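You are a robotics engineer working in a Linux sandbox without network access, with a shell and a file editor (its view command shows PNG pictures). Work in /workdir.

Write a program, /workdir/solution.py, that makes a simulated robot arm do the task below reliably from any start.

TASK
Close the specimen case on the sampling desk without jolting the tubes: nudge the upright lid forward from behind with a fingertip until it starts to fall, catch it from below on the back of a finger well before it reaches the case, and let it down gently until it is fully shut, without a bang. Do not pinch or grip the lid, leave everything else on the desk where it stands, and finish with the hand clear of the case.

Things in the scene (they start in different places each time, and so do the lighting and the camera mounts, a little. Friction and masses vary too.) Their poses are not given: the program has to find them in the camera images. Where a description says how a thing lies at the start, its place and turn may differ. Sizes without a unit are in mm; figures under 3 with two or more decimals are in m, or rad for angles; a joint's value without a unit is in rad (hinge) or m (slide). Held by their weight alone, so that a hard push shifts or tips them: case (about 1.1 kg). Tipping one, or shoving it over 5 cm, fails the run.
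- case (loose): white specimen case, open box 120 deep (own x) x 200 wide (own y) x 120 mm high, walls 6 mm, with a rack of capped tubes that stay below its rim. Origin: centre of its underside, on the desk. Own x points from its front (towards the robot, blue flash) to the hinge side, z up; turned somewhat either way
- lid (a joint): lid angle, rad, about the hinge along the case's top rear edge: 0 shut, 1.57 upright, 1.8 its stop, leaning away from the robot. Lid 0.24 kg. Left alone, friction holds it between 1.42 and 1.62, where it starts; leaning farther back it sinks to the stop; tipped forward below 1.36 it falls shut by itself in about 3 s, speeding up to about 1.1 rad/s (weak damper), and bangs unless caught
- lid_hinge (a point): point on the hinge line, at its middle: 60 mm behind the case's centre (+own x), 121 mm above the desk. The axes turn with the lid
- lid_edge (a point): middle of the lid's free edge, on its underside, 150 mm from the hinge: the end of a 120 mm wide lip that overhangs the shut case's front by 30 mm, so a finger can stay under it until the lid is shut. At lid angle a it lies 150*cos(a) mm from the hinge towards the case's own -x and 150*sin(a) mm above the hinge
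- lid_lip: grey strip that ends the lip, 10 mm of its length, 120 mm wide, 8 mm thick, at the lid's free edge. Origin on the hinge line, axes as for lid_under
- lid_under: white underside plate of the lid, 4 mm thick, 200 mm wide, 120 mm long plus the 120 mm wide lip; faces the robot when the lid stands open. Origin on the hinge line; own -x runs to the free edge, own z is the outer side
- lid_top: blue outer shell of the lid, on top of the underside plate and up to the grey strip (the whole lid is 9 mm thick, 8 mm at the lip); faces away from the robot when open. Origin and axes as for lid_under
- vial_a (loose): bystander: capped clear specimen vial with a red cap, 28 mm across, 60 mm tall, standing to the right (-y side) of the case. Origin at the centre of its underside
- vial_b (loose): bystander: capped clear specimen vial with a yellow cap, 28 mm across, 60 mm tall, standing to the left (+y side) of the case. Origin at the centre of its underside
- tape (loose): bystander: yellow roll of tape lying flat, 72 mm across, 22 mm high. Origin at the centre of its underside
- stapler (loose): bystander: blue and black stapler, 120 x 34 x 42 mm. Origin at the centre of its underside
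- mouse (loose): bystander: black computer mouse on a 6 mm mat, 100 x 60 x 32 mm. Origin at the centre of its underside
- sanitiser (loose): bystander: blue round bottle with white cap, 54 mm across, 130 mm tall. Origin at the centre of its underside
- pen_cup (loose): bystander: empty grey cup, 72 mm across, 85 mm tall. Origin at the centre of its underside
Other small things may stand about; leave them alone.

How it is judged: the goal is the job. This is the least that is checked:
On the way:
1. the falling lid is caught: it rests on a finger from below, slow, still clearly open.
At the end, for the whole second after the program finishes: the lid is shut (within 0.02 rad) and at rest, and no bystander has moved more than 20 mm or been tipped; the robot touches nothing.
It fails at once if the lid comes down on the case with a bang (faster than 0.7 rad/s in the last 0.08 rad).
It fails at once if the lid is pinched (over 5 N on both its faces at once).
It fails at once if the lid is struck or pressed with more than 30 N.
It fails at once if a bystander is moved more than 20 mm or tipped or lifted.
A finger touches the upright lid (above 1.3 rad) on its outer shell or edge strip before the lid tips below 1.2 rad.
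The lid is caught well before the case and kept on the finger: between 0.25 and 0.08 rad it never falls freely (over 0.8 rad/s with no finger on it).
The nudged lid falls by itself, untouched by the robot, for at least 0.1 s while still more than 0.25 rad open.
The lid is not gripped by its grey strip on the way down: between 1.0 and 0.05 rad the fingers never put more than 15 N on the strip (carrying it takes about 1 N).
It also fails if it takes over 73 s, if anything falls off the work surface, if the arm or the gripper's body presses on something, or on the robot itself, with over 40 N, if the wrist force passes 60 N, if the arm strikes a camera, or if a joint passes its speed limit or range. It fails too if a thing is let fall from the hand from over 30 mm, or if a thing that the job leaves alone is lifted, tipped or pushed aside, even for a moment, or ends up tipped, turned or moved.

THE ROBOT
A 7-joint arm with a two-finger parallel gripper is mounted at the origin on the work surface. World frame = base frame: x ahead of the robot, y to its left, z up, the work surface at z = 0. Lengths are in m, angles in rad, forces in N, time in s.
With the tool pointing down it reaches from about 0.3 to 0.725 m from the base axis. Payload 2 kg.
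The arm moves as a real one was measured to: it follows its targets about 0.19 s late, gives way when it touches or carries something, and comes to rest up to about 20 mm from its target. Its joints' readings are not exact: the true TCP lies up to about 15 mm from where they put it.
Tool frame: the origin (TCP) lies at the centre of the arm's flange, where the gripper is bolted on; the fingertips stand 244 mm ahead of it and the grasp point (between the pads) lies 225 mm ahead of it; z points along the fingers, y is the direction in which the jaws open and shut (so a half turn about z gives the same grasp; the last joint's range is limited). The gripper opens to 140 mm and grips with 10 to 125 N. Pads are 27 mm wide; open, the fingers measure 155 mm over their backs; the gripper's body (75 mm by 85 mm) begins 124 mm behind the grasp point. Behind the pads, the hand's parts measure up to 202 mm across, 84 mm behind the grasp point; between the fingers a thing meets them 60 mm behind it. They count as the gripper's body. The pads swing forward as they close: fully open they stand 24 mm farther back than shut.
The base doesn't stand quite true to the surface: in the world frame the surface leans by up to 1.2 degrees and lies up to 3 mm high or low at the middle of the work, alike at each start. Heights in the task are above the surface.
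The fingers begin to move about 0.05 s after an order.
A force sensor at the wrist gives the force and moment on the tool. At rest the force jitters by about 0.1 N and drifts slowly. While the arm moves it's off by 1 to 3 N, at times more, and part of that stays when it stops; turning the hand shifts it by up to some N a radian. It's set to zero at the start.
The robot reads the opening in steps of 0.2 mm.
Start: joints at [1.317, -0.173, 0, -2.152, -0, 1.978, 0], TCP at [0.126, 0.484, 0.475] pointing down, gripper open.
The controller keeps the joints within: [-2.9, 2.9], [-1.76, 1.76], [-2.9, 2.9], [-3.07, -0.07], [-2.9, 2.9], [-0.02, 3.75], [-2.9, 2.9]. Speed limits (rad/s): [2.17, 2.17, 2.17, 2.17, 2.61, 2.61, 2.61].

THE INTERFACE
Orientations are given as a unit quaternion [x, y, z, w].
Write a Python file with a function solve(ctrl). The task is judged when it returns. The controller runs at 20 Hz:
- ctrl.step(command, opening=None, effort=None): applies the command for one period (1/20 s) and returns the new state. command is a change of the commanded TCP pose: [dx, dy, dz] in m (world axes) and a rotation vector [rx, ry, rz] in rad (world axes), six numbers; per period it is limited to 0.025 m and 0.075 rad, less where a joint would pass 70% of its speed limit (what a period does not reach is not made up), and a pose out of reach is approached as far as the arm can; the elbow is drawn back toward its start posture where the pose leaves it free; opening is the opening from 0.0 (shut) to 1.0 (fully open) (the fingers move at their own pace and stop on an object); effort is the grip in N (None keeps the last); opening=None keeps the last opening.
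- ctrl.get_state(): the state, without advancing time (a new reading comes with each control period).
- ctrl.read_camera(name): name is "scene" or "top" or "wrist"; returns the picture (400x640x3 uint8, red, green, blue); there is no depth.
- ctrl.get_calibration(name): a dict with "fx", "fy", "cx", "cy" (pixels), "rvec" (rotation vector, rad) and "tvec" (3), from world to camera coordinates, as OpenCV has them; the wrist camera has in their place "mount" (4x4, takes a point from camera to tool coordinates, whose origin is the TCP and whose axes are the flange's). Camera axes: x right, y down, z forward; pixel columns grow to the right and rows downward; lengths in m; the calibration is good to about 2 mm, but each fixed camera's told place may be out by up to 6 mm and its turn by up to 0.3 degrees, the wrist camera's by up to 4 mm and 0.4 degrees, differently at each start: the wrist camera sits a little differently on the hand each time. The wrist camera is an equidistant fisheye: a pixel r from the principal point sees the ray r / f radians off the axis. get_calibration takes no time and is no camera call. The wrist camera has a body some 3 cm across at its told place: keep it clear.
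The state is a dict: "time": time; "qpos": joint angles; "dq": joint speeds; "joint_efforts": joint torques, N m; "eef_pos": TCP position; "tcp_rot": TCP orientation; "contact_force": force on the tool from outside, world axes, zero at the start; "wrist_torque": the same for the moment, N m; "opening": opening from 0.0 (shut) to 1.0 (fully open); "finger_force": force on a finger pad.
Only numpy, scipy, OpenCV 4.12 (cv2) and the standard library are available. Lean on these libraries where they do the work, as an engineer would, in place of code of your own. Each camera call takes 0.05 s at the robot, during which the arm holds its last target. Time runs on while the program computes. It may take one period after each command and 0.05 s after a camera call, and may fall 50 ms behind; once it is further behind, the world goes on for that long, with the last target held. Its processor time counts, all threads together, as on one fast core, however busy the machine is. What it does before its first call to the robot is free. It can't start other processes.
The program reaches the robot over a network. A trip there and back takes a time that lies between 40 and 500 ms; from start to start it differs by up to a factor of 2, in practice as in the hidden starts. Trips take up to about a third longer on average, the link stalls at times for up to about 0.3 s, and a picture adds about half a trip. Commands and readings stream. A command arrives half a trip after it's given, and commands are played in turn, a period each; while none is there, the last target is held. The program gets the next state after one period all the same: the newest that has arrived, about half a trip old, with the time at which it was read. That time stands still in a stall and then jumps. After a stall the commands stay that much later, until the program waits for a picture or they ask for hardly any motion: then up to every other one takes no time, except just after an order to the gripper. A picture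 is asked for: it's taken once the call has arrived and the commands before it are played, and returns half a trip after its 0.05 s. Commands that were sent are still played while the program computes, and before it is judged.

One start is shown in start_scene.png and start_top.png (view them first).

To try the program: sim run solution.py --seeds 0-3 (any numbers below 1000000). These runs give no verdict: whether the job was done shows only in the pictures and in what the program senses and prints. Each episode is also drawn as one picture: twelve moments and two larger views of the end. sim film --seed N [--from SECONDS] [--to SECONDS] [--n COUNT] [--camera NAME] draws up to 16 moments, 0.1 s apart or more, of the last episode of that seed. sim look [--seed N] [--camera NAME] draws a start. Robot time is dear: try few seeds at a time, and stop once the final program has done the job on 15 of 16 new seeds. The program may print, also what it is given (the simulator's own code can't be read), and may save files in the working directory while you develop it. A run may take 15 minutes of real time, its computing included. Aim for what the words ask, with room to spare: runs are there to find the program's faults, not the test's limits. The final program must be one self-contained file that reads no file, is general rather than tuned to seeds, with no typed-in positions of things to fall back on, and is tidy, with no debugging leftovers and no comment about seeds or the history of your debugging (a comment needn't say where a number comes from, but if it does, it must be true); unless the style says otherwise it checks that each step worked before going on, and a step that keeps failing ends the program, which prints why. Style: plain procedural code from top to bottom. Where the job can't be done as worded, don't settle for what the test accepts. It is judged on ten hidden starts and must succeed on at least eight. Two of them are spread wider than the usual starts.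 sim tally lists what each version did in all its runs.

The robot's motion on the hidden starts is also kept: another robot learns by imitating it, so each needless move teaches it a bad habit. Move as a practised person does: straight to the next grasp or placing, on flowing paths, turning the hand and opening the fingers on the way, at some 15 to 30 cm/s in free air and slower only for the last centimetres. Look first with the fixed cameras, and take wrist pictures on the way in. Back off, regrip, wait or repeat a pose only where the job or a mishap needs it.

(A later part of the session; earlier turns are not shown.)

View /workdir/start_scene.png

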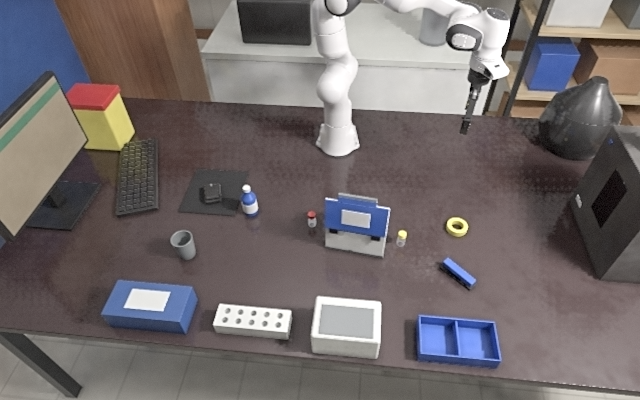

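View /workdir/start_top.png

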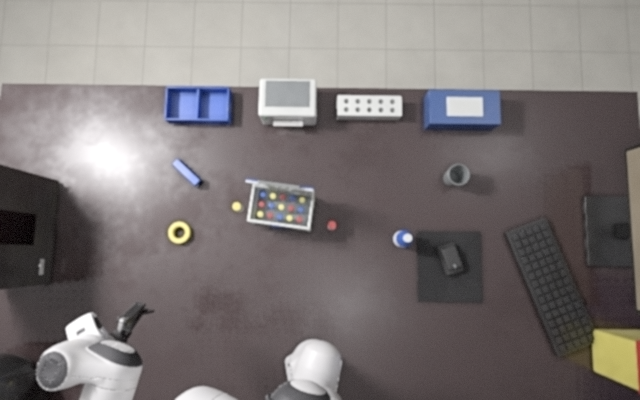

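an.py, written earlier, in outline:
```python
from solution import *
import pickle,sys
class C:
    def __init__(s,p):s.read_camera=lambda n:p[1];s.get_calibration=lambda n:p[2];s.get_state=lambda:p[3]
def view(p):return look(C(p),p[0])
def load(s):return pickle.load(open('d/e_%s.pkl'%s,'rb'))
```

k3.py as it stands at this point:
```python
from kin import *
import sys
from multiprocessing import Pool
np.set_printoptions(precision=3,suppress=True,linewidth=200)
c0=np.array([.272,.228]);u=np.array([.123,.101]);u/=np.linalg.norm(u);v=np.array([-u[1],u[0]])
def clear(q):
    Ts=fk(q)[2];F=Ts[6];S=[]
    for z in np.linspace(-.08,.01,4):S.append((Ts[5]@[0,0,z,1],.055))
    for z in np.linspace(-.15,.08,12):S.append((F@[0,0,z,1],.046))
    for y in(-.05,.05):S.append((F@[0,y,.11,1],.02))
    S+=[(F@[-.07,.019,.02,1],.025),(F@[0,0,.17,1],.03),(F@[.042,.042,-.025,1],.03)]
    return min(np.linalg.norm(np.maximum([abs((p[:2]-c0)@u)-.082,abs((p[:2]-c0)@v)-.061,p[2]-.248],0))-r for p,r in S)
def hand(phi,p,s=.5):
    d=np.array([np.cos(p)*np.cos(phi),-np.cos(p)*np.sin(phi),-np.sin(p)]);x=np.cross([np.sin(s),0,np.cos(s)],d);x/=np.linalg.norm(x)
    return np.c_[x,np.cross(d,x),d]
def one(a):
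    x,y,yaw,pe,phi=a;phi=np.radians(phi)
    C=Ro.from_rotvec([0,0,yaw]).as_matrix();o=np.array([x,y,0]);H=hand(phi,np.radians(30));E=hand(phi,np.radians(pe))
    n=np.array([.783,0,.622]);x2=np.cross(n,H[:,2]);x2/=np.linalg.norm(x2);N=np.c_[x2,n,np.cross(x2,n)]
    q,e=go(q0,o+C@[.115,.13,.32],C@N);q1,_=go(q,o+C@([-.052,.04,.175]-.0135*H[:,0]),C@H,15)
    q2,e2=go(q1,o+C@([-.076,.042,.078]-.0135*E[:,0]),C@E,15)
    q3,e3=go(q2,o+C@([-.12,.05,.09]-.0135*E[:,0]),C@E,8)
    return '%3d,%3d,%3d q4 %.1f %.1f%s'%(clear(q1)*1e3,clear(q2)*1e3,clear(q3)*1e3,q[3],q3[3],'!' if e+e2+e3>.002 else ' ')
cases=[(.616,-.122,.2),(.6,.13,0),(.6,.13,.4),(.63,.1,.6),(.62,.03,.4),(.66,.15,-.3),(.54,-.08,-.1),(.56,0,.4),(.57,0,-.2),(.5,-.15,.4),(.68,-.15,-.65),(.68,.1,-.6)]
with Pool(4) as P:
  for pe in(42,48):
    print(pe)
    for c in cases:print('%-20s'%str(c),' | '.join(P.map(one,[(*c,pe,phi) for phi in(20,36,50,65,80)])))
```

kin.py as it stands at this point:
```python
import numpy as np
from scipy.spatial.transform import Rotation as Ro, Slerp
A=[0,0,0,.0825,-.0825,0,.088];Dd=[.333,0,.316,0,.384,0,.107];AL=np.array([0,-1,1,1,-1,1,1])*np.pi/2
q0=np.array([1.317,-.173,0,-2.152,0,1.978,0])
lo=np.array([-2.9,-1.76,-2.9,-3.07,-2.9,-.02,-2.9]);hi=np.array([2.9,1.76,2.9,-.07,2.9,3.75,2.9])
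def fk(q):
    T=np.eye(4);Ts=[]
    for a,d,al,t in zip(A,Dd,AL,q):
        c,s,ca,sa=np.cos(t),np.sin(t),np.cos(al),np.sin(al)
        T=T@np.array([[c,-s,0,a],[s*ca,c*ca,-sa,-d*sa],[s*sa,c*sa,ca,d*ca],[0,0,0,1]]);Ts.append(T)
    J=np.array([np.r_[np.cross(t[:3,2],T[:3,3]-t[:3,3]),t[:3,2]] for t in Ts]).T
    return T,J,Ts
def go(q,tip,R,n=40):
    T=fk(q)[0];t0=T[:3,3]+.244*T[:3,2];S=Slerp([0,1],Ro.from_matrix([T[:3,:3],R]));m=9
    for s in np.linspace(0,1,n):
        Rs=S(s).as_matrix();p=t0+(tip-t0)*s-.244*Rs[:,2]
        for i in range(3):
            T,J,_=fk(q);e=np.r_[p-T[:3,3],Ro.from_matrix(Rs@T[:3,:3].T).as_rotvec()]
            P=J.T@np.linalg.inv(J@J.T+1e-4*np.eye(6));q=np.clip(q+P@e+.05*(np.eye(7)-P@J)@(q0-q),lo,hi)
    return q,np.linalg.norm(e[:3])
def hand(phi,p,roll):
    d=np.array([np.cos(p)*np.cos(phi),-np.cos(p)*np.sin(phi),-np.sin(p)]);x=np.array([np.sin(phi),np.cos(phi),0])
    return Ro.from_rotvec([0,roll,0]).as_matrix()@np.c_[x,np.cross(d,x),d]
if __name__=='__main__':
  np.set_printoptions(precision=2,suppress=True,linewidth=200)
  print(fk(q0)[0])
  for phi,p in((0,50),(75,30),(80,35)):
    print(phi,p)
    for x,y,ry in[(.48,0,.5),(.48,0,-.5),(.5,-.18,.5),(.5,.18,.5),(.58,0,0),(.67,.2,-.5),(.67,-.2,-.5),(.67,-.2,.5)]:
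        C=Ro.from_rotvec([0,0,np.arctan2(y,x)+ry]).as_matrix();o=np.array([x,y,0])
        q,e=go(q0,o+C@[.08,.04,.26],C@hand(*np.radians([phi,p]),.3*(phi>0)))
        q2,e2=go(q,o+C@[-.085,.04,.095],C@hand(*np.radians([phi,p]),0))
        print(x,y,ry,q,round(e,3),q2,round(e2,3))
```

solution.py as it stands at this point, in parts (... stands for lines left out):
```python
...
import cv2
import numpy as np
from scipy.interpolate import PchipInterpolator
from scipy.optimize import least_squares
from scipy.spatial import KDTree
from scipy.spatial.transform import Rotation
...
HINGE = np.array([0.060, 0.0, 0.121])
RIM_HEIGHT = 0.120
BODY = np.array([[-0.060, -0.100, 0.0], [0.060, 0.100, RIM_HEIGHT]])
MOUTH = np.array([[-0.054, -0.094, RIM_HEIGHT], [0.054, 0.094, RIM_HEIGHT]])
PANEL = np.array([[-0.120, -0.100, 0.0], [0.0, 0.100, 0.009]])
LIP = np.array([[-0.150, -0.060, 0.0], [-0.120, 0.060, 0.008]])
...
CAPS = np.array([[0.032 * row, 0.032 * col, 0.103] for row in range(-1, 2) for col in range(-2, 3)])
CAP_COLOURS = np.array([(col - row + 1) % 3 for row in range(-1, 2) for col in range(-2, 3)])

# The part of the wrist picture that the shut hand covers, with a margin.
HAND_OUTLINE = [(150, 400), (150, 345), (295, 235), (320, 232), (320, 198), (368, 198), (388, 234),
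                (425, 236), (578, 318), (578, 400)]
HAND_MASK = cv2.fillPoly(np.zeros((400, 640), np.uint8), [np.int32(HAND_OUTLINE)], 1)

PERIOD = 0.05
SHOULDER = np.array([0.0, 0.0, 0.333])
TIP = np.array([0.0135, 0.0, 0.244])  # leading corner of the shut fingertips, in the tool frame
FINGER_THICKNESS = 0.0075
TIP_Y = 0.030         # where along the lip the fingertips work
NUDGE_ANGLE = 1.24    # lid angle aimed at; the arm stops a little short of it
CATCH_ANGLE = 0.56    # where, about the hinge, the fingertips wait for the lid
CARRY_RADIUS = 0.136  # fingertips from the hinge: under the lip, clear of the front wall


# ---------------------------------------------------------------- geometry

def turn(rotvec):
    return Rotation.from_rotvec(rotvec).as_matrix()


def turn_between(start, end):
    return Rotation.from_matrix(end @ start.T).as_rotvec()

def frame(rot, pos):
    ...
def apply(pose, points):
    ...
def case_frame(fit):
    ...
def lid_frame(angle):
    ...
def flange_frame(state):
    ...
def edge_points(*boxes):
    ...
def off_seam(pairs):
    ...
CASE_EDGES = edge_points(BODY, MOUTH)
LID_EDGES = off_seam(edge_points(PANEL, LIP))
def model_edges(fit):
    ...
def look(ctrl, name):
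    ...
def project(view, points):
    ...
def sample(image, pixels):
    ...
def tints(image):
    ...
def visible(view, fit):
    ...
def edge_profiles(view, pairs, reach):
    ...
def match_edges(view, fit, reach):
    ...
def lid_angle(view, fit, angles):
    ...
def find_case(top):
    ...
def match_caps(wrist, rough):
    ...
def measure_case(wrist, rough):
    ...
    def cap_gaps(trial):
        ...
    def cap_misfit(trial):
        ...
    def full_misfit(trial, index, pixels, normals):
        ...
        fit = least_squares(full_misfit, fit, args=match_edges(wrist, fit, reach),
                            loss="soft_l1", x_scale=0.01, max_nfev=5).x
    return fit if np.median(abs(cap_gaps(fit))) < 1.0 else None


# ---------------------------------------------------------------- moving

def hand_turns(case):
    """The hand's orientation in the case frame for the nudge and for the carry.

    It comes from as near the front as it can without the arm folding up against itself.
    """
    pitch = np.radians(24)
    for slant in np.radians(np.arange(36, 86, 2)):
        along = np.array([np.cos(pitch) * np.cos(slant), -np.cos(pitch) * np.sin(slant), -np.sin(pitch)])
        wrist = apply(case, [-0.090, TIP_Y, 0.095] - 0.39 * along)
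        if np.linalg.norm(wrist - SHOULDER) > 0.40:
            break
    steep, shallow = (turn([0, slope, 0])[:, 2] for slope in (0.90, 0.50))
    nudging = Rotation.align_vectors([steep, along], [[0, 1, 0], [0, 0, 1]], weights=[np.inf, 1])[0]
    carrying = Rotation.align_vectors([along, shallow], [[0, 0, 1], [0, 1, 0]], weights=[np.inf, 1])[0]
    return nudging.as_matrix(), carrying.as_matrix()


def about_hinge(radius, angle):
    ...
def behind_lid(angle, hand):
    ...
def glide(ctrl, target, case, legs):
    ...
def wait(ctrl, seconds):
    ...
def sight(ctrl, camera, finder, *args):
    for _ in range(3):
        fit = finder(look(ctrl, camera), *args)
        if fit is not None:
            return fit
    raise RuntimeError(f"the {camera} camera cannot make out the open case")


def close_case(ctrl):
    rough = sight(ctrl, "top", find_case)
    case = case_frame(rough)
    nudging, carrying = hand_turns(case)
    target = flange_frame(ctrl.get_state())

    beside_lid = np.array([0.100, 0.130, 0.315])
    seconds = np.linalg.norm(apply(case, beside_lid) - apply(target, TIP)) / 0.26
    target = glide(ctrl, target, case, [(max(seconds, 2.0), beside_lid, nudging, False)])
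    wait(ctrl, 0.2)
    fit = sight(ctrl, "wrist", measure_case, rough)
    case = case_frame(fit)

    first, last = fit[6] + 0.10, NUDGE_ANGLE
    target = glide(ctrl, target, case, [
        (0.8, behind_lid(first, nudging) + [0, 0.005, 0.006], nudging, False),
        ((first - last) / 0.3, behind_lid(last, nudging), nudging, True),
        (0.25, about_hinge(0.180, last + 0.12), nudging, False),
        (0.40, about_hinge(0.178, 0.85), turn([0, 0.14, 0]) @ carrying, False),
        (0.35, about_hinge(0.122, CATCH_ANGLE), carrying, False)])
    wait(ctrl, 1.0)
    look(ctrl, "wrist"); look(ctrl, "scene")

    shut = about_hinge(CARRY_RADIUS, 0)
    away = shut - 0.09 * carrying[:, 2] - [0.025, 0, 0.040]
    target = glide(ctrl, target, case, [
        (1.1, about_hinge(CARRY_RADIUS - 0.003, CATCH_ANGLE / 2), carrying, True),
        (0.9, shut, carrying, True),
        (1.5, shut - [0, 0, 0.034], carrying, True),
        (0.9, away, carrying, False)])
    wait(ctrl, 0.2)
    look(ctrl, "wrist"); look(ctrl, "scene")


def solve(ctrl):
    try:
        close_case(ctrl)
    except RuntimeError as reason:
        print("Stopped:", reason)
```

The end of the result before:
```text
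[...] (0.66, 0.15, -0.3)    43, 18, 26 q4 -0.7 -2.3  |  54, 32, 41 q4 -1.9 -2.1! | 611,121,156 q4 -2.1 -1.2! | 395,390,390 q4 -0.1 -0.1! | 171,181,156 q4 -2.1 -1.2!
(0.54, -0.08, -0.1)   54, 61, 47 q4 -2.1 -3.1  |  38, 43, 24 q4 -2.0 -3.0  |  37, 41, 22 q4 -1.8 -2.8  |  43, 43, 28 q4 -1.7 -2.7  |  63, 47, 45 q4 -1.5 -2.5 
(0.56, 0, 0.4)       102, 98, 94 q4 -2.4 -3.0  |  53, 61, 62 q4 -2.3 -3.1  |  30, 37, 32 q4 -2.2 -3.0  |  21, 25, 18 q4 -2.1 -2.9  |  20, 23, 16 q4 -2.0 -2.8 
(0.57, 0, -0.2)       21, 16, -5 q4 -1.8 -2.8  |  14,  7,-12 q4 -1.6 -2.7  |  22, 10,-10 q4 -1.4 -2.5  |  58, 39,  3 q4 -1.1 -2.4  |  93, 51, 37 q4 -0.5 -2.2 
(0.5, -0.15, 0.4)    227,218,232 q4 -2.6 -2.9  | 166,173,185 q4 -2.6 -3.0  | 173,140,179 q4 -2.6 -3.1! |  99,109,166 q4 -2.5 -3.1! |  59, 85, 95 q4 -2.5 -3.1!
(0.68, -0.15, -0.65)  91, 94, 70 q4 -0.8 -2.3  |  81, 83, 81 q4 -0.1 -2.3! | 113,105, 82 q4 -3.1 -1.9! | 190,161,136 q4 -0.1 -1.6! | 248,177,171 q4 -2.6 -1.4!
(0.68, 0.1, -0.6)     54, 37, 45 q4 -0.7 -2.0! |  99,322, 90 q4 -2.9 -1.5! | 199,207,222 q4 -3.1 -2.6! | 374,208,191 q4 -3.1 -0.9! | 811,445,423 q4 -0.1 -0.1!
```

```bash
cd /workdir; python3 - <<'E'
from an import *
import kin
for s in(3,4):
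  D=load(s)
  for i in (20,40,60,80,100,125,140,180,220):
    q=D['L'][i][1]['qpos'];J=kin.fk(q)[1];n=np.linalg.svd(J)[2][-1];n*=np.sign(n[0]);print(i,q,n,(n*(kin.q0-q)).round(2))
E
```

```text
20 [ 1.251 -0.171 -0.056 -2.126 -0.157  1.837 -0.063] [ 0.72  -0.006 -0.678  0.004 -0.112 -0.018  0.094] [ 0.05  0.   -0.04 -0.   -0.02 -0.    0.01]
40 [ 0.978 -0.074 -0.179 -2.071 -0.748  1.701 -0.313] [ 0.717 -0.008 -0.695  0.005 -0.041 -0.032  0.029] [ 0.24  0.   -0.12 -0.   -0.03 -0.01  0.01]
60 [ 0.757  0.188 -0.286 -1.944 -1.18   1.854 -0.343] [ 0.67   0.035 -0.725 -0.009  0.106  0.104 -0.036] [ 0.37 -0.01 -0.21  0.    0.13  0.01 -0.01]
80 [ 0.625  0.201 -0.333 -1.999 -1.281  2.005 -0.312] [ 0.669  0.044 -0.723 -0.008  0.113  0.117 -0.031] [ 0.46 -0.02 -0.24  0.    0.14 -0.   -0.01]
100 [ 0.584  0.116 -0.296 -2.135 -1.338  2.02  -0.245] [ 0.69   0.024 -0.718 -0.004  0.06   0.071 -0.015] [ 0.51 -0.01 -0.21  0.    0.08 -0.   -0.  ]
125 [ 0.487 -0.003 -0.165 -2.458 -1.403  2.004  0.322] [ 0.707 -0.    -0.707  0.    -0.001 -0.002  0.   ] [ 0.59  0.   -0.12  0.   -0.    0.   -0.  ]
140 [ 0.445  0.002 -0.122 -2.454 -1.404  2.005  0.329] [ 0.707  0.    -0.707 -0.     0.001  0.001 -0.   ] [ 0.62 -0.   -0.09 -0.    0.   -0.    0.  ]
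180 [ 0.405  0.071 -0.077 -2.521 -1.462  2.024  0.484] [ 0.704  0.004 -0.709 -0.001  0.026  0.045 -0.004] [ 0.64 -0.   -0.05 -0.    0.04 -0.    0.  ]
220 [ 0.427  0.184 -0.061 -2.495 -1.473  2.035  0.578] [ 0.697  0.007 -0.705 -0.003  0.066  0.113 -0.01 ] [ 0.62 -0.   -0.04 -0.    0.1  -0.01  0.01]
20 [ 1.242 -0.188 -0.07  -2.151 -0.119  1.893 -0.058] [ 0.719 -0.009 -0.675  0.003 -0.128 -0.015  0.105] [ 0.05 -0.   -0.05 -0.   -0.02 -0.    0.01]
40 [ 0.93  -0.077 -0.228 -1.998 -0.542  1.798 -0.321] [ 0.718 -0.012 -0.693  0.005 -0.051 -0.026  0.036] [ 0.28  0.   -0.16 -0.   -0.03 -0.    0.01]
60 [ 0.677  0.317 -0.335 -1.614 -0.769  1.918 -0.464] [ 0.615  0.062 -0.733 -0.023  0.231  0.123 -0.107] [ 0.39 -0.03 -0.25  0.01  0.18  0.01 -0.05]
80 [ 0.583  0.33  -0.378 -1.684 -0.85   2.061 -0.466] [ 0.613  0.073 -0.725 -0.024  0.245  0.139 -0.109] [ 0.45 -0.04 -0.27  0.01  0.21 -0.01 -0.05]
100 [ 0.543  0.206 -0.352 -1.88  -0.94   2.13  -0.387] [ 0.661  0.046 -0.723 -0.016  0.149  0.101 -0.069] [ 0.51 -0.02 -0.25  0.    0.14 -0.02 -0.03]
125 [ 0.518 -0.152 -0.135 -2.382 -1.27   2.061  0.12 ] [ 0.718 -0.013 -0.686  0.007 -0.071 -0.093  0.027] [ 0.57  0.   -0.09  0.   -0.09  0.01 -0.  ]
140 [ 0.475 -0.012 -0.079 -2.505 -1.534  2.072  0.574] [ 0.708 -0.001 -0.706  0.    -0.004 -0.008  0.   ] [ 0.6   0.   -0.06  0.   -0.01  0.   -0.  ]
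180 [ 0.456  0.038 -0.026 -2.539 -1.548  2.073  0.673] [ 0.705  0.001 -0.708 -0.     0.013  0.024 -0.001] [ 0.61 -0.   -0.02 -0.    0.02 -0.    0.  ]
220 [ 0.473  0.198 -0.039 -2.51  -1.611  2.073  0.82 ] [ 0.697  0.006 -0.704  0.001  0.063  0.122  0.005] [ 0.59 -0.   -0.03  0.    0.1  -0.01 -0.  ]
```

```bash
cd /workdir; sed -i 's/+.05\*(np.eye(7)-P@J)@(q0-q)/+.035*(np.eye(7)-P@J)[:,2]*(-q[2])\/3*2/' kin.py; python3 - <<'E'
s=open('k3.py').read()
s=s[:s.index('def one')]
open('k3lib.py','w').write(s)
s+='''
def one(a):
    x,y,yaw,pe,psi=a;phi=np.radians(psi)+yaw-np.arctan2(y,x)
    if abs(phi)>1.5:return ' '*33
    C=Ro.from_rotvec([0,0,yaw]).as_matrix();o=np.array([x,y,0]);H=hand(phi,np.radians(32));E=hand(phi,np.radians(pe));ty=.04*np.sign(phi)
    n=np.array([.783,0,.622]);x2=np.cross(n,H[:,2]);x2/=np.linalg.norm(x2);N=np.c_[x2,n,np.cross(x2,n)]
    q,e=go(q0,o+C@[.1,2*ty,.32],C@N);qa,_=go(q,o+C@[.02,ty,.29],C@N,15);q1,e1=go(qa,o+C@([-.052,ty,.175]),C@H,10)
    q2,e2=go(q1,o+C@([-.08,ty,.08]),C@E,20)
    q3,e3=go(q2,o+C@([-.12,ty,.09]),C@E,8)
    return '%3d c%3d q4%.1f q6 %.1f q7%4.1f d%.1f%s'%(np.degrees(phi),min(map(clear,(q1,q2,q3)))*1e3,min(q3[3],q1[3]),q1[5],q[6],abs(q1-qa).max(),'!' if e+e1+e2+e3>.002 else ' ')
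cases=[(.616,-.122,.2),(.6,.13,0),(.6,.13,.4),(.63,.1,.6),(.62,.03,.4),(.66,.15,-.3),(.54,-.08,-.1),(.56,0,.4),(.57,0,-.2),(.52,.1,-.1),(.52,.15,.4),(.52,-.15,.2),(.66,-.15,-.65),(.66,.05,-.5)]
with Pool(4) as P:
  for psis in((25,35,45,55),(-25,-35,-45,-55)):
    print(psis)
    for c in cases:print('%-20s'%str(c),'|'.join(P.map(one,[(*c,42,phi) for phi in psis])))
'''
open('k4.py','w').write(s)
E
OMP_NUM_THREADS=1 python3 k4.py
```

```text
(25, 35, 45, 55)
(0.616, -0.122, 0.2)  47 c 70 q4-2.8 q6 2.5 q7-0.6 d0.9 | 57 c 62 q4-2.8 q6 2.3 q7-0.5 d0.7 | 67 c 61 q4-2.7 q6 2.2 q7-0.4 d0.6 | 77 c 46 q4-2.6 q6 2.1 q7-0.4 d0.5 
(0.6, 0.13, 0)        12 c-46 q4-2.8 q6 2.5 q7-0.6 d1.2 | 22 c-46 q4-2.7 q6 2.3 q7-0.5 d0.9 | 32 c-46 q4-2.6 q6 2.2 q7-0.5 d0.8 | 42 c-27 q4-2.5 q6 2.0 q7-0.5 d0.7 
(0.6, 0.13, 0.4)      35 c-36 q4-2.8 q6 2.5 q7-0.6 d1.0 | 45 c-46 q4-2.8 q6 2.3 q7-0.5 d0.8 | 55 c-46 q4-2.7 q6 2.2 q7-0.5 d0.7 | 65 c-46 q4-2.6 q6 2.0 q7-0.4 d0.6 
(0.63, 0.1, 0.6)      50 c  2 q4-2.8 q6 2.5 q7-0.6 d0.9 | 60 c-11 q4-2.7 q6 2.4 q7-0.5 d0.7 | 70 c-18 q4-2.7 q6 2.2 q7-0.4 d0.5 | 80 c-19 q4-2.6 q6 2.1 q7-0.4 d0.4 
(0.62, 0.03, 0.4)     45 c 16 q4-2.8 q6 2.5 q7-0.6 d0.9 | 55 c  4 q4-2.8 q6 2.3 q7-0.5 d0.7 | 65 c  0 q4-2.7 q6 2.2 q7-0.4 d0.6 | 75 c -2 q4-2.6 q6 2.0 q7-0.4 d0.5 
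(0.66, 0.15, -0.3)    -4 c-21 q4-2.6 q6 2.6 q7-0.9 d1.5 |  5 c  0 q4-2.4 q6 2.4 q7-0.6 d1.0 | 15 c  3 q4-2.3 q6 2.2 q7-0.5 d0.8 | 25 c  6 q4-2.2 q6 2.0 q7-0.5 d0.7 
(0.54, -0.08, -0.1)   27 c  6 q4-3.0 q6 2.5 q7-0.5 d1.0 | 37 c -4 q4-3.0 q6 2.3 q7-0.5 d0.8 | 47 c -5 q4-2.8 q6 2.1 q7-0.4 d0.7 | 57 c -2 q4-2.7 q6 2.0 q7-0.4 d0.6 
(0.56, 0, 0.4)        47 c  3 q4-3.0 q6 2.5 q7-0.5 d0.8 | 57 c -6 q4-3.0 q6 2.3 q7-0.4 d0.7 | 67 c-11 q4-2.9 q6 2.1 q7-0.4 d0.6 | 77 c-11 q4-2.8 q6 2.0 q7-0.3 d0.5 
(0.57, 0, -0.2)       13 c-24 q4-2.9 q6 2.5 q7-0.6 d1.1 | 23 c-34 q4-2.8 q6 2.3 q7-0.5 d0.9 | 33 c-37 q4-2.7 q6 2.1 q7-0.4 d0.8 | 43 c-37 q4-2.6 q6 2.0 q7-0.4 d0.7 
(0.52, 0.1, -0.1)      8 c-46 q4-3.0 q6 2.5 q7-0.5 d1.1 | 18 c-46 q4-2.9 q6 2.3 q7-0.4 d0.9 | 28 c-46 q4-2.8 q6 2.1 q7-0.4 d0.8 | 38 c-46 q4-2.6 q6 1.9 q7-0.3 d0.7 
(0.52, 0.15, 0.4)     31 c-46 q4-3.1 q6 2.5 q7-0.5 d1.0 | 41 c-46 q4-3.0 q6 2.3 q7-0.4 d0.8 | 51 c-46 q4-2.9 q6 2.1 q7-0.4 d0.7 | 61 c-46 q4-2.8 q6 2.0 q7-0.3 d0.6 
(0.52, -0.15, 0.2)    52 c 61 q4-3.1 q6 2.4 q7-0.5 d0.7!| 62 c 42 q4-3.0 q6 2.2 q7-0.4 d0.6 | 72 c 38 q4-2.9 q6 2.1 q7-0.3 d0.5 | 82 c 43 q4-2.8 q6 2.0 q7-0.3 d0.5 
(0.66, -0.15, -0.65)   0 c 76 q4-2.5 q6 2.5 q7-0.7 d1.2 | 10 c 66 q4-2.4 q6 2.4 q7-0.6 d1.0 | 20 c 51 q4-2.3 q6 2.2 q7-0.6 d0.9 | 30 c 44 q4-2.2 q6 2.0 q7-0.6 d0.7 
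(0.66, 0.05, -0.5)    -7 c  7 q4-2.7 q6 2.6 q7-0.8 d1.4 |  2 c -8 q4-2.4 q6 2.3 q7-0.5 d1.0 | 12 c  8 q4-2.3 q6 2.2 q7-0.5 d0.8 | 22 c  8 q4-2.2 q6 2.0 q7-0.5 d0.7 
(-25, -35, -45, -55)
(0.616, -0.122, 0.2)  -2 c225 q4-2.8 q6 3.3 q7-2.1 d0.7 |-12 c255 q4-2.7 q6 3.0 q7-2.1 d0.6 |-22 c308 q4-2.5 q6 2.6 q7-2.1 d0.4 |-32 c353 q4-2.4 q6 2.2 q7-2.1 d0.4!
(0.6, 0.13, 0)       -37 c 88 q4-3.0 q6 3.4 q7-2.0 d0.6 |-47 c129 q4-2.9 q6 3.1 q7-2.0 d0.5 |-57 c162 q4-2.8 q6 2.8 q7-2.0 d0.4 |-67 c173 q4-2.7 q6 2.6 q7-2.1 d0.4 
(0.6, 0.13, 0.4)     -14 c115 q4-2.9 q6 3.3 q7-2.6 d0.8 |-24 c159 q4-2.8 q6 3.1 q7-2.4 d0.6 |-34 c194 q4-2.7 q6 2.8 q7-2.3 d0.5 |-44 c221 q4-2.5 q6 2.5 q7-2.3 d0.4 
(0.63, 0.1, 0.6)       0 c 78 q4-3.0 q6 3.5 q7-2.1 d0.9 | -9 c215 q4-2.5 q6 2.3 q7-2.8 d0.8 |-19 c252 q4-2.4 q6 2.1 q7-2.8 d0.5 |-29 c287 q4-2.4 q6 2.0 q7-2.8 d0.5 
(0.62, 0.03, 0.4)     -4 c166 q4-2.9 q6 3.3 q7-2.7 d0.8 |-14 c210 q4-2.8 q6 3.1 q7-2.3 d0.5 |-24 c236 q4-2.6 q6 2.8 q7-2.3 d0.5 |-34 c281 q4-2.4 q6 2.4 q7-2.2 d0.4 
(0.66, 0.15, -0.3)   -54 c 48 q4-2.9 q6 3.5 q7-1.8 d0.4 |-64 c 91 q4-2.8 q6 3.2 q7-1.8 d0.4 |-74 c130 q4-2.7 q6 2.9 q7-1.9 d0.4 |-84 c158 q4-2.6 q6 2.6 q7-2.0 d0.3 
(0.54, -0.08, -0.1)  -22 c171 q4-3.1 q6 3.3 q7-1.7 d0.7!|-32 c213 q4-3.1 q6 2.9 q7-1.8 d0.5 |-42 c254 q4-2.9 q6 2.6 q7-1.9 d0.4 |-52 c276 q4-2.7 q6 2.3 q7-1.9 d0.4 
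(0.56, 0, 0.4)        -2 c171 q4-3.0 q6 3.3 q7-2.1 d0.6 |-12 c213 q4-2.9 q6 3.0 q7-2.2 d0.6 |-22 c250 q4-2.8 q6 2.7 q7-2.2 d0.5 |-32 c284 q4-2.6 q6 2.4 q7-2.2 d0.4 
(0.57, 0, -0.2)      -36 c126 q4-3.1 q6 3.3 q7-1.7 d0.6!|-46 c168 q4-3.1 q6 3.0 q7-1.8 d0.5 |-56 c204 q4-2.9 q6 2.8 q7-1.9 d0.4 |-66 c221 q4-2.8 q6 2.5 q7-1.9 d0.4 
(0.52, 0.1, -0.1)    -41 c128 q4-3.1 q6 3.2 q7-1.7 d0.5!|-51 c136 q4-3.1 q6 3.0 q7-1.8 d0.5!|-61 c124 q4-3.1 q6 2.7 q7-1.9 d0.5 |-71 c133 q4-2.9 q6 2.5 q7-2.0 d0.4 
(0.52, 0.15, 0.4)    -18 c109 q4-3.1 q6 3.3 q7-2.1 d0.7!|-28 c140 q4-3.0 q6 3.0 q7-2.2 d0.6 |-38 c151 q4-2.9 q6 2.7 q7-2.2 d0.5 |-48 c159 q4-2.8 q6 2.5 q7-2.3 d0.4 
(0.52, -0.15, 0.2)     2 c173 q4-3.1 q6 3.4 q7-1.5 d0.8!| -7 c266 q4-2.9 q6 2.9 q7-1.9 d0.5 |-17 c314 q4-2.7 q6 2.5 q7-2.0 d0.4 |-27 c360 q4-2.5 q6 2.2 q7-2.1 d0.4 
(0.66, -0.15, -0.65) -49 c144 q4-2.9 q6 3.5 q7-1.5 d0.6 |-59 c184 q4-2.8 q6 3.1 q7-1.6 d0.3 |-69 c246 q4-2.6 q6 2.7 q7-1.7 d0.3 |-79 c287 q4-2.5 q6 2.4 q7-1.7 d0.4 
(0.66, 0.05, -0.5)   -57 c 75 q4-2.9 q6 3.5 q7-1.6 d0.4 |-67 c116 q4-2.9 q6 3.2 q7-1.7 d0.4 |-77 c151 q4-2.8 q6 2.9 q7-1.8 d0.4 |
```

```bash
cd /workdir; python3 - <<'E'
s=open('solution.py').read()
a=s.index('PERIOD = ');b=s.index('\n\n# ---------------------------------------------------------------- geometry')
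s=s[:a]+'''PERIOD = 0.05
TIP = np.array([0.0, 0.0, 0.244])  # the shut fingertips in the tool frame
FINGER_WIDTH = 0.027
FINGER_THICKNESS = 0.0075
LANE_Y = -0.06        # the wrist keeps towards this line, away from the things at the desk's sides
NUDGE_ANGLE = 1.25    # lid angle at which the nudge ends
CATCH_ANGLE = 0.64    # where, about the hinge, the fingertips wait for the lid
CARRY_RADIUS = 0.135  # fingertips from the hinge: under the lip, clear of the front wall
'''+s[b:]
a=s.index('def hand_turns');b=s.index('def glide')
s=s[:a]+'''def choose_slant(fit):
    """The angle from the case's front at which the hand comes in, positive from the left.

    The nearer the case, the more from the side, or the arm would fold up against itself.
    """
    x, y, yaw = fit[0], fit[1], fit[5]
    off_radial = np.interp(np.hypot(x, y), [0.52, 0.66], np.radians([56, 38]))
    return np.clip(yaw - np.arctan2(y, x) + np.copysign(off_radial, LANE_Y - y), -1.4, 1.4)


def hand_turns(slant):
    """The hand's orientations in the case frame: for the nudge, the catch and the setting down."""
    def pointing(pitch):
        return [np.cos(pitch) * np.cos(slant), -np.cos(pitch) * np.sin(slant), -np.sin(pitch)]

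    def hand(pitch, back_slope, weights):
        axes = [pointing(pitch), turn([0, back_slope, 0])[:, 2]]
        return Rotation.align_vectors(axes, [[0, 0, 1], [0, 1, 0]], weights)[0].as_matrix()

    along_lid = max(np.arctan(np.tan(CATCH_ANGLE - 0.04) * np.cos(slant)), np.radians(25))
    return (hand(along_lid, 0.90, [1, np.inf]),
            hand(along_lid, CATCH_ANGLE - 0.08, [np.inf, 1]),
            hand(np.radians(47), 0.40, [np.inf, 1]))


def tips_for(point, hand):
    """Where the fingertips go to bring their leading corner to `point`, on the hand's side of the lip."""
    from_left = -hand[1, 2]
    corner = np.clip(5 * from_left, -1, 1) * FINGER_WIDTH / 2 * hand[:, 0]
    return point + [0, 0.040 * np.clip(2 * from_left, -1, 1), 0] - corner


def about_hinge(radius, angle, hand):
    return tips_for(apply(lid_frame(angle), [-radius, 0, 0]), hand)


def behind_lid(angle, hand):
    """Where the fingertips are when the lower one reaches just past the lid's edge and lies against it."""
    back = hand[:, 1]
    edge = apply(lid_frame(angle), [LIP[0, 0], 0.02 * hand[1, 2], LIP[1, 2]])
    return tips_for(edge + FINGER_THICKNESS * back + 0.018 * np.cross([0, 1, 0], back), hand)


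'''+s[b:]
a=s.index('def close_case');b=s.index('def solve')
s=s[:a]+'''def close_case(ctrl):
    rough = sight(ctrl, "top", find_case)
    case = case_frame(rough)
    nudging, catching, dipped = hand_turns(choose_slant(rough))
    target = flange_frame(ctrl.get_state())

    # Arc up over whatever stands on the desk, to a place above the lid with the tubes in view.
    start = np.linalg.inv(case) @ target
    above_lid = np.array([0.070, 0.060, 0.335]) + nudging[0, 0] * np.array([0.06, 0.15, 0])
    way = above_lid - apply(start, TIP)
    seconds = max(np.linalg.norm(way) / 0.25, 2.6)
    turning = turn(0.25 * turn_between(start[:3, :3], nudging)) @ start[:3, :3]
    target = glide(ctrl, target, case, [
        (0.33 * seconds, above_lid - way * [0.78, 0.78, 0], turning, False),
        (0.67 * seconds, above_lid, nudging, False)])
    wait(ctrl, 0.2)
    fit = sight(ctrl, "wrist", measure_case, rough)
    case = case_frame(fit)

    first, last = fit[6] + 0.10, NUDGE_ANGLE
    target = glide(ctrl, target, case, [
        (0.50, behind_lid(first, nudging) + [0, 0.015, 0.030], nudging, False),
        (0.35, behind_lid(first, nudging) + [0, 0, 0.006], nudging, False),
        ((first - last) / 0.3, behind_lid(last, nudging), nudging, True),
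        (0.25, about_hinge(0.180, last + 0.12, nudging), nudging, False),
        (0.38, about_hinge(0.178, 0.88, catching), turn(0.3 * turn_between(catching, nudging)) @ catching, False),
        (0.35, about_hinge(0.120, CATCH_ANGLE, catching), catching, False)])
    wait(ctrl, 1.0)
    look(ctrl, "wrist")

    shut = about_hinge(CARRY_RADIUS, 0, dipped) - [0, 0, 0.042]
    dipping = turn(0.5 * turn_between(catching, dipped)) @ catching
    target = glide(ctrl, target, case, [
        (1.1, about_hinge(CARRY_RADIUS - 0.004, 0.28, dipping), dipping, True),
        (1.1, shut + [0, 0, 0.032], dipped, True),
        (1.3, shut, dipped, True),
        (0.5, shut - [0.040, 0, 0] - 0.02 * dipped[:, 2] * [0, 1, 0], dipped, False),
        (0.6, shut - [0.045, 0, 0] - 0.08 * dipped[:, 2] * [0.3, 1, 1], dipped, False)])
    wait(ctrl, 0.2)
    look(ctrl, "wrist")


'''+s[b:]
open('solution.py','w').write(s)
E
cat > emu.py <<'E'
import solution as S, kin, sys
from k3lib import clear
from kin import *
from multiprocessing import Pool
np.set_printoptions(precision=2,suppress=True,linewidth=200)
VL=np.array([2.17]*4+[2.61]*3)
class Ctl:
    def __init__(s):s.q=q0.copy();s.Q=[];s.lost=0;s.v=[]
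    def get_state(s):
        T=fk(s.q)[0];return dict(eef_pos=T[:3,3],tcp_rot=Ro.from_matrix(T[:3,:3]).as_quat(),contact_force=np.zeros(3),time=0,opening=0)
    def step(s,c,**k):
        T=fk(s.q)[0];p=T[:3,3]+c[:3];R=S.turn(c[3:])@T[:3,:3];q=s.q.copy()
        for i in range(3):
            T,J,_=fk(q);e=np.r_[p-T[:3,3],S.turn_between(T[:3,:3],R)];P=J.T@np.linalg.inv(J@J.T+1e-5*np.eye(6))
            q=np.clip(q+P@e-(i==0)*.03*(np.eye(7)-P@J)[:,2]*q[2],lo,hi)
        v=(abs(q-s.q)/.05/VL).max();s.v.append(v);s.q=s.q+(q-s.q)/max(1,v/.7);s.lost+=np.linalg.norm(fk(s.q)[0][:3,3]-p);s.Q.append(s.q);return s.get_state()
def one(c):
    ro=np.array([c[0],c[1],0,0,0,c[2]+np.arctan2(c[1],c[0]),1.6]);S.look=lambda *a:None;S.find_case=lambda v:ro;S.measure_case=lambda v,r:ro+[.018,0,.012,.01,-.025,0,0]
    ans=[0,.66];S.read_lid=lambda *a:ans.pop()
    C=Ctl();S.solve(C);Q=np.array(C.Q);F=fk(Q[-27])[0]
    return '%-20s phi %3d clr in %3d end %3d lost %3d v in %.2f rest %.2f q4 %.2f..%.2f |q5| %.1f q6 %.1f q7 %.1f knuckle'%(c,np.degrees(S.choose_slant(ro)),1e3*min(map(clear,Q[:50:2])),1e3*min(map(clear,Q[50::3])),C.lost*1e3,max(C.v[:60]),max(C.v[60:]),Q[:,3].min(),Q[:,3].max(),abs(Q[:,4]).max(),Q[:,5].max(),Q[:,6].min())+str(S.apply(F,[0,-.063,.11]))
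if __name__=='__main__':
    import pickle
    for s in(3,):
        D=pickle.load(open('d/e_%d.pkl'%s,'rb'));C=Ctl()
        for c,st in D['L'][:135]:C.step(c)
        print(C.q,st['qpos'])
    with Pool(4) as P:print('\n'.join(P.map(one,[(x,y,r) for x in(.51,.59,.68) for y in(-.18,-.065,-.055,.18) for r in(-.5,0,.5)])))
E
OMP_NUM_THREADS=1 python3 emu.py
```

```text
[ 0.42 -0.   -0.11 -2.45 -1.43  2.01  0.35] [ 0.46  0.   -0.14 -2.45 -1.4   2.    0.33]
(0.51, -0.18, -0.5)  phi  24 clr in 125 end  50 lost   0 v in 0.25 rest 0.57 q4 -2.62..-1.75 |q5| 1.2 q6 2.3 q7 -0.3 knuckle[0.43 0.01 0.15]
(0.51, -0.18, 0)     phi  53 clr in 120 end  56 lost   0 v in 0.24 rest 0.55 q4 -2.74..-1.73 |q5| 1.3 q6 2.3 q7 -0.4 knuckle[ 0.39 -0.    0.15]
(0.51, -0.18, 0.5)   phi  80 clr in 111 end  68 lost   0 v in 0.29 rest 0.38 q4 -2.89..-1.89 |q5| 1.5 q6 2.4 q7 -0.3 knuckle[ 0.36 -0.05  0.15]
(0.51, -0.065, -0.5) phi  27 clr in 124 end   0 lost   0 v in 0.22 rest 0.56 q4 -2.65..-1.78 |q5| 1.1 q6 2.3 q7 -0.3 knuckle[0.4  0.11 0.15]
(0.51, -0.065, 0)    phi  56 clr in 123 end   1 lost   0 v in 0.28 rest 0.51 q4 -2.77..-1.77 |q5| 1.2 q6 2.3 q7 -0.3 knuckle[0.36 0.08 0.15]
(0.51, -0.065, 0.5)  phi  80 clr in  99 end  24 lost   0 v in 0.29 rest 0.40 q4 -2.97..-1.85 |q5| 1.5 q6 2.4 q7 -0.3 knuckle[0.34 0.03 0.15]
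(0.51, -0.055, -0.5) phi -80 clr in 116 end 190 lost   6 v in 0.66 rest 0.38 q4 -3.01..-2.15 |q5| 1.0 q6 2.7 q7 -2.1 knuckle[ 0.32 -0.1   0.16]
(0.51, -0.055, 0)    phi -56 clr in 120 end 250 lost  11 v in 0.52 rest 0.64 q4 -2.78..-2.10 |q5| 1.2 q6 2.2 q7 -2.1 knuckle[ 0.34 -0.16  0.16]
(0.51, -0.055, 0.5)  phi -27 clr in 124 end 287 lost   3 v in 0.49 rest 0.59 q4 -2.62..-2.08 |q5| 1.2 q6 2.2 q7 -2.2 knuckle[ 0.36 -0.19  0.15]
(0.51, 0.18, -0.5)   phi -80 clr in 107 end  70 lost   0 v in 0.61 rest 0.43 q4 -2.98..-2.15 |q5| 0.4 q6 2.9 q7 -2.7 knuckle[0.36 0.05 0.15]
(0.51, 0.18, 0)      phi -53 clr in 115 end 130 lost   0 v in 0.54 rest 0.55 q4 -2.81..-2.08 |q5| 0.5 q6 2.7 q7 -2.6 knuckle[0.39 0.   0.15]
(0.51, 0.18, 0.5)    phi -24 clr in 125 end 156 lost   0 v in 0.56 rest 0.53 q4 -2.70..-2.08 |q5| 0.2 q6 2.7 q7 -2.9 knuckle[ 0.43 -0.01  0.14]
(0.59, -0.18, -0.5)  phi  14 clr in 127 end  69 lost   0 v in 0.26 rest 0.66 q4 -2.56..-1.70 |q5| 1.4 q6 2.5 q7 -0.4 knuckle[ 0.48 -0.01  0.15]
(0.59, -0.18, 0)     phi  43 clr in 124 end  73 lost   0 v in 0.23 rest 0.66 q4 -2.66..-1.64 |q5| 1.5 q6 2.5 q7 -0.5 knuckle[ 0.45 -0.02  0.15]
(0.59, -0.18, 0.5)   phi  72 clr in 117 end  87 lost   0 v in 0.27 rest 0.41 q4 -2.79..-1.90 |q5| 1.5 q6 2.5 q7 -0.4 knuckle[ 0.42 -0.07  0.15]
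(0.59, -0.065, -0.5) phi  17 clr in 127 end  36 lost   0 v in 0.22 rest 0.63 q4 -2.59..-1.72 |q5| 1.3 q6 2.4 q7 -0.4 knuckle[0.45 0.09 0.15]
(0.59, -0.065, 0)    phi  46 clr in 129 end  36 lost   0 v in 0.24 rest 0.64 q4 -2.69..-1.66 |q5| 1.4 q6 2.4 q7 -0.5 knuckle[0.43 0.07 0.15]
(0.59, -0.065, 0.5)  phi  75 clr in 123 end  57 lost   0 v in 0.30 rest 0.37 q4 -2.82..-1.85 |q5| 1.5 q6 2.5 q7 -0.4 knuckle[0.41 0.02 0.15]
(0.59, -0.055, -0.5) phi -75 clr in 118 end 207 lost   0 v in 0.56 rest 0.35 q4 -2.86..-2.15 |q5| 1.3 q6 2.7 q7 -1.8 knuckle[ 0.4  -0.1   0.15]
(0.59, -0.055, 0)    phi -46 clr in 123 end 250 lost   3 v in 0.47 rest 0.65 q4 -2.67..-1.94 |q5| 1.4 q6 2.4 q7 -1.9 knuckle[ 0.41 -0.15  0.15]
(0.59, -0.055, 0.5)  phi -18 clr in 125 end 258 lost   0 v in 0.45 rest 0.58 q4 -2.59..-1.98 |q5| 1.1 q6 2.6 q7 -2.2 knuckle[ 0.43 -0.17  0.14]
(0.59, 0.18, -0.5)   phi -72 clr in 114 end 108 lost   0 v in 0.62 rest 0.47 q4 -2.89..-2.15 |q5| 0.5 q6 3.1 q7 -2.5 knuckle[0.42 0.06 0.15]
(0.59, 0.18, 0)      phi -43 clr in 126 end 140 lost   0 v in 0.55 rest 0.70 q4 -2.76..-1.93 |q5| 0.5 q6 3.0 q7 -2.6 knuckle[0.45 0.02 0.15]
(0.59, 0.18, 0.5)    phi -14 clr in 132 end 167 lost   0 v in 0.58 rest 0.62 q4 -2.66..-1.98 |q5| 0.2 q6 2.9 q7 -2.9 knuckle[0.48 0.01 0.14]
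(0.68, -0.18, -0.5)  phi   9 clr in 127 end 112 lost   5 v in 0.30 rest 0.79 q4 -2.38..-1.47 |q5| 1.5 q6 2.6 q7 -0.6 knuckle[ 0.55 -0.02  0.15]
(0.68, -0.18, 0)     phi  38 clr in 128 end 110 lost   2 v in 0.26 rest 0.73 q4 -2.48..-1.40 |q5| 1.6 q6 2.6 q7 -0.7 knuckle[ 0.53 -0.04  0.15]
(0.68, -0.18, 0.5)   phi  66 clr in 126 end 124 lost   0 v in 0.24 rest 0.49 q4 -2.59..-1.84 |q5| 1.7 q6 2.7 q7 -0.5 knuckle[ 0.5  -0.08  0.15]
(0.68, -0.065, -0.5) phi   9 clr in 129 end  65 lost   4 v in 0.26 rest 0.77 q4 -2.45..-1.56 |q5| 1.5 q6 2.6 q7 -0.6 knuckle[0.53 0.07 0.15]
(0.68, -0.065, 0)    phi  38 clr in 132 end  70 lost   0 v in 0.22 rest 0.71 q4 -2.54..-1.50 |q5| 1.6 q6 2.6 q7 -0.6 knuckle[0.51 0.04 0.15]
(0.68, -0.065, 0.5)  phi  66 clr in 130 end  80 lost   0 v in 0.27 rest 0.48 q4 -2.65..-1.86 |q5| 1.7 q6 2.6 q7 -0.5 knuckle[0.49 0.   0.15]
(0.68, -0.055, -0.5) phi -66 clr in 121 end 198 lost   0 v in 0.50 rest 0.46 q4 -2.72..-1.99 |q5| 1.5 q6 3.0 q7 -1.6 knuckle[ 0.48 -0.09  0.15]
(0.68, -0.055, 0)    phi -38 clr in 125 end 235 lost   3 v in 0.48 rest 0.74 q4 -2.52..-1.71 |q5| 1.6 q6 2.7 q7 -1.8 knuckle[ 0.49 -0.13  0.15]
(0.68, -0.055, 0.5)  phi  -9 clr in 127 end 252 lost   0 v in 0.50 rest 0.66 q4 -2.44..-1.77 |q5| 1.4 q6 2.9 q7 -2.0 knuckle[ 0.51 -0.16  0.14]
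(0.68, 0.18, -0.5)   phi -66 clr in 125 end 104 lost   0 v in 0.66 rest 0.50 q4 -2.71..-1.94 |q5| 0.5 q6 3.2 q7 -2.3 knuckle[0.5  0.08 0.15]
(0.68, 0.18, 0)      phi -38 clr in 133 end 130 lost  10 v in 0.77 rest 0.79 q4 -2.55..-1.66 |q5| 0.8 q6 3.0 q7 -2.1 knuckle[0.53 0.04 0.15]
(0.68, 0.18, 0.5)    phi  -9 clr in 140 end 194 lost   4 v in 0.75 rest 0.64 q4 -2.40..-1.65 |q5| 1.5 q6 2.5 q7 -2.9 knuckle[0.53 0.05 0.15]
```

```bash
cd /workdir; python3 - <<'E'
s=open('solution.py').read()
s=s.replace("[[0, 0, 1], [0, 1, 0]], weights)","[[0, 0, 1], [0, np.copysign(1, slant), 0]], weights)")
s=s.replace('''for the nudge, the catch and the setting down."""''','''for the nudge, the catch and the setting down.

    From either side, the wrist camera is kept on the side of the hand that is away from the lid.
    """''')
s=s.replace("np.clip(5 * from_left, -1, 1) * FINGER","min(5 * abs(from_left), 1) * FINGER")
s=s.replace("back = hand[:, 1]\n","back = hand[:, 1] * np.sign(hand[2, 1])\n")
s=s.replace("np.array([0.06, 0.15, 0])\n","np.array([0.06, 0.15, 0])\n    above_lid[1] *= np.sign(nudging[2, 1])\n").replace("[0.070, 0.060, 0.335]","[0.070, 0.045, 0.335]")
s=s.replace("(0.38, about","(0.42, about")
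open('solution.py','w').write(s)
E
sed -i 's/Q\[:,6\].min()/abs(Q[:,6]).max()/; s/for y in(-.18,-.065,-.055,.18)/for y in(-.18,-.055,.06,.2)/' emu.py; OMP_NUM_THREADS=1 python3 emu.py
```

```text
[ 0.42 -0.   -0.11 -2.45 -1.43  2.01  0.35] [ 0.46  0.   -0.14 -2.45 -1.4   2.    0.33]
(0.51, -0.18, -0.5)  phi  24 clr in 126 end  50 lost   0 v in 0.24 rest 0.52 q4 -2.62..-1.80 |q5| 1.2 q6 2.3 q7 0.6 knuckle[0.43 0.01 0.15]
(0.51, -0.18, 0)     phi  53 clr in 120 end  56 lost   0 v in 0.24 rest 0.50 q4 -2.74..-1.77 |q5| 1.3 q6 2.3 q7 0.4 knuckle[ 0.39 -0.    0.15]
(0.51, -0.18, 0.5)   phi  80 clr in 112 end  68 lost   0 v in 0.29 rest 0.39 q4 -2.89..-1.90 |q5| 1.5 q6 2.4 q7 0.3 knuckle[ 0.36 -0.05  0.15]
(0.51, -0.055, -0.5) phi -80 clr in 113 end 178 lost   0 v in 0.37 rest 0.47 q4 -2.98..-2.15 |q5| 1.2 q6 2.4 q7 0.5 knuckle[ 0.42 -0.09  0.23]
(0.51, -0.055, 0)    phi -56 clr in 120 end 234 lost  17 v in 1.40 rest 0.52 q4 -2.81..-1.89 |q5| 0.9 q6 2.4 q7 0.6 knuckle[ 0.43 -0.13  0.23]
(0.51, -0.055, 0.5)  phi -27 clr in 124 end 279 lost   0 v in 0.42 rest 0.48 q4 -2.64..-1.82 |q5| 1.1 q6 2.2 q7 0.6 knuckle[ 0.43 -0.14  0.23]
(0.51, 0.06, -0.5)   phi -80 clr in 112 end 124 lost   0 v in 0.34 rest 0.47 q4 -2.96..-2.15 |q5| 1.4 q6 2.4 q7 0.3 knuckle[ 0.43 -0.    0.23]
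(0.51, 0.06, 0)      phi -56 clr in 119 end 188 lost   0 v in 0.52 rest 0.47 q4 -2.76..-1.79 |q5| 1.2 q6 2.3 q7 0.4 knuckle[ 0.44 -0.04  0.23]
(0.51, 0.06, 0.5)    phi -27 clr in 123 end 221 lost   0 v in 0.34 rest 0.49 q4 -2.63..-1.82 |q5| 1.1 q6 2.2 q7 0.6 knuckle[ 0.45 -0.05  0.23]
(0.51, 0.2, -0.5)    phi -80 clr in 109 end  58 lost   0 v in 0.37 rest 0.41 q4 -2.87..-2.15 |q5| 1.5 q6 2.4 q7 0.3 knuckle[0.45 0.12 0.23]
(0.51, 0.2, 0)       phi -52 clr in 123 end 120 lost   0 v in 0.35 rest 0.52 q4 -2.72..-1.74 |q5| 1.3 q6 2.3 q7 0.4 knuckle[0.46 0.09 0.23]
(0.51, 0.2, 0.5)     phi -23 clr in 132 end 143 lost   0 v in 0.31 rest 0.51 q4 -2.60..-1.78 |q5| 1.2 q6 2.3 q7 0.6 knuckle[0.48 0.08 0.23]
(0.59, -0.18, -0.5)  phi  14 clr in 127 end  69 lost   0 v in 0.26 rest 0.60 q4 -2.56..-1.75 |q5| 1.4 q6 2.5 q7 0.6 knuckle[ 0.48 -0.01  0.15]
(0.59, -0.18, 0)     phi  43 clr in 123 end  73 lost   0 v in 0.22 rest 0.61 q4 -2.66..-1.68 |q5| 1.5 q6 2.5 q7 0.5 knuckle[ 0.45 -0.02  0.15]
(0.59, -0.18, 0.5)   phi  72 clr in 117 end  87 lost   0 v in 0.27 rest 0.37 q4 -2.79..-1.91 |q5| 1.5 q6 2.5 q7 0.4 knuckle[ 0.42 -0.07  0.15]
(0.59, -0.055, -0.5) phi -75 clr in 115 end 183 lost   0 v in 0.35 rest 0.48 q4 -2.84..-2.14 |q5| 1.3 q6 2.7 q7 0.5 knuckle[ 0.5  -0.09  0.23]
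(0.59, -0.055, 0)    phi -46 clr in 121 end 241 lost   1 v in 0.77 rest 0.60 q4 -2.68..-1.67 |q5| 1.4 q6 2.4 q7 0.4 knuckle[ 0.5  -0.12  0.23]
(0.59, -0.055, 0.5)  phi -18 clr in 126 end 271 lost   0 v in 0.39 rest 0.55 q4 -2.58..-1.75 |q5| 1.3 q6 2.4 q7 0.6 knuckle[ 0.5  -0.13  0.23]
(0.59, 0.06, -0.5)   phi -75 clr in 114 end 129 lost   4 v in 1.16 rest 0.41 q4 -2.82..-2.09 |q5| 1.5 q6 2.5 q7 0.3 knuckle[0.51 0.   0.23]
(0.59, 0.06, 0)      phi -46 clr in 120 end 189 lost   0 v in 0.46 rest 0.59 q4 -2.68..-1.67 |q5| 1.4 q6 2.4 q7 0.4 knuckle[ 0.51 -0.03  0.23]
(0.59, 0.06, 0.5)    phi -17 clr in 126 end 218 lost   0 v in 0.33 rest 0.55 q4 -2.58..-1.75 |q5| 1.3 q6 2.4 q7 0.6 knuckle[ 0.52 -0.03  0.23]
(0.59, 0.2, -0.5)    phi -71 clr in 114 end  70 lost   0 v in 0.39 rest 0.39 q4 -2.78..-2.04 |q5| 1.5 q6 2.5 q7 0.3 knuckle[0.51 0.12 0.23]
(0.59, 0.2, 0)       phi -42 clr in 129 end 125 lost   0 v in 0.34 rest 0.62 q4 -2.65..-1.65 |q5| 1.5 q6 2.5 q7 0.4 knuckle[0.53 0.1  0.23]
(0.59, 0.2, 0.5)     phi -14 clr in 135 end 154 lost   0 v in 0.27 rest 0.59 q4 -2.55..-1.73 |q5| 1.4 q6 2.5 q7 0.6 knuckle[0.54 0.1  0.23]
(0.68, -0.18, -0.5)  phi   9 clr in 127 end 110 lost   0 v in 0.30 rest 0.72 q4 -2.39..-1.52 |q5| 1.5 q6 2.6 q7 0.6 knuckle[ 0.55 -0.02  0.14]
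(0.68, -0.18, 0)     phi  38 clr in 128 end 109 lost   0 v in 0.26 rest 0.67 q4 -2.48..-1.44 |q5| 1.6 q6 2.6 q7 0.7 knuckle[ 0.53 -0.04  0.15]
(0.68, -0.18, 0.5)   phi  66 clr in 125 end 124 lost   0 v in 0.24 rest 0.45 q4 -2.59..-1.85 |q5| 1.7 q6 2.7 q7 0.5 knuckle[ 0.5  -0.08  0.15]
(0.68, -0.055, -0.5) phi -66 clr in 117 end 188 lost   0 v in 0.65 rest 0.61 q4 -2.73..-1.96 |q5| 1.0 q6 3.2 q7 0.8 knuckle[ 0.58 -0.09  0.23]
(0.68, -0.055, 0)    phi -38 clr in 123 end 248 lost   0 v in 0.53 rest 0.67 q4 -2.54..-1.50 |q5| 1.6 q6 2.6 q7 0.5 knuckle[ 0.58 -0.11  0.23]
(0.68, -0.055, 0.5)  phi  -9 clr in 126 end 276 lost   0 v in 0.40 rest 0.66 q4 -2.45..-1.58 |q5| 1.5 q6 2.5 q7 0.5 knuckle[ 0.59 -0.12  0.23]
(0.68, 0.06, -0.5)   phi -66 clr in 117 end 159 lost   0 v in 0.52 rest 0.44 q4 -2.65..-1.90 |q5| 1.7 q6 2.6 q7 0.4 knuckle[0.58 0.01 0.23]
(0.68, 0.06, 0)      phi -38 clr in 124 end 206 lost   0 v in 0.41 rest 0.66 q4 -2.54..-1.50 |q5| 1.6 q6 2.6 q7 0.5 knuckle[ 0.59 -0.02  0.23]
(0.68, 0.06, 0.5)    phi  -9 clr in 129 end 234 lost   0 v in 0.34 rest 0.66 q4 -2.45..-1.59 |q5| 1.5 q6 2.5 q7 0.6 knuckle[ 0.6  -0.02  0.23]
(0.68, 0.2, -0.5)    phi -66 clr in 120 end 102 lost   0 v in 0.39 rest 0.45 q4 -2.57..-1.81 |q5| 1.7 q6 2.6 q7 0.4 knuckle[0.6  0.13 0.23]
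(0.68, 0.2, 0)       phi -38 clr in 133 end 153 lost   0 v in 0.35 rest 0.69 q4 -2.46..-1.38 |q5| 1.6 q6 2.6 q7 0.6 knuckle[0.61 0.11 0.23]
(0.68, 0.2, 0.5)     phi  -9 clr in 140 end 186 lost   0 v in 0.31 rest 0.67 q4 -2.37..-1.46 |q5| 1.5 q6 2.5 q7 0.5 knuckle[0.62 0.1  0.23]
```

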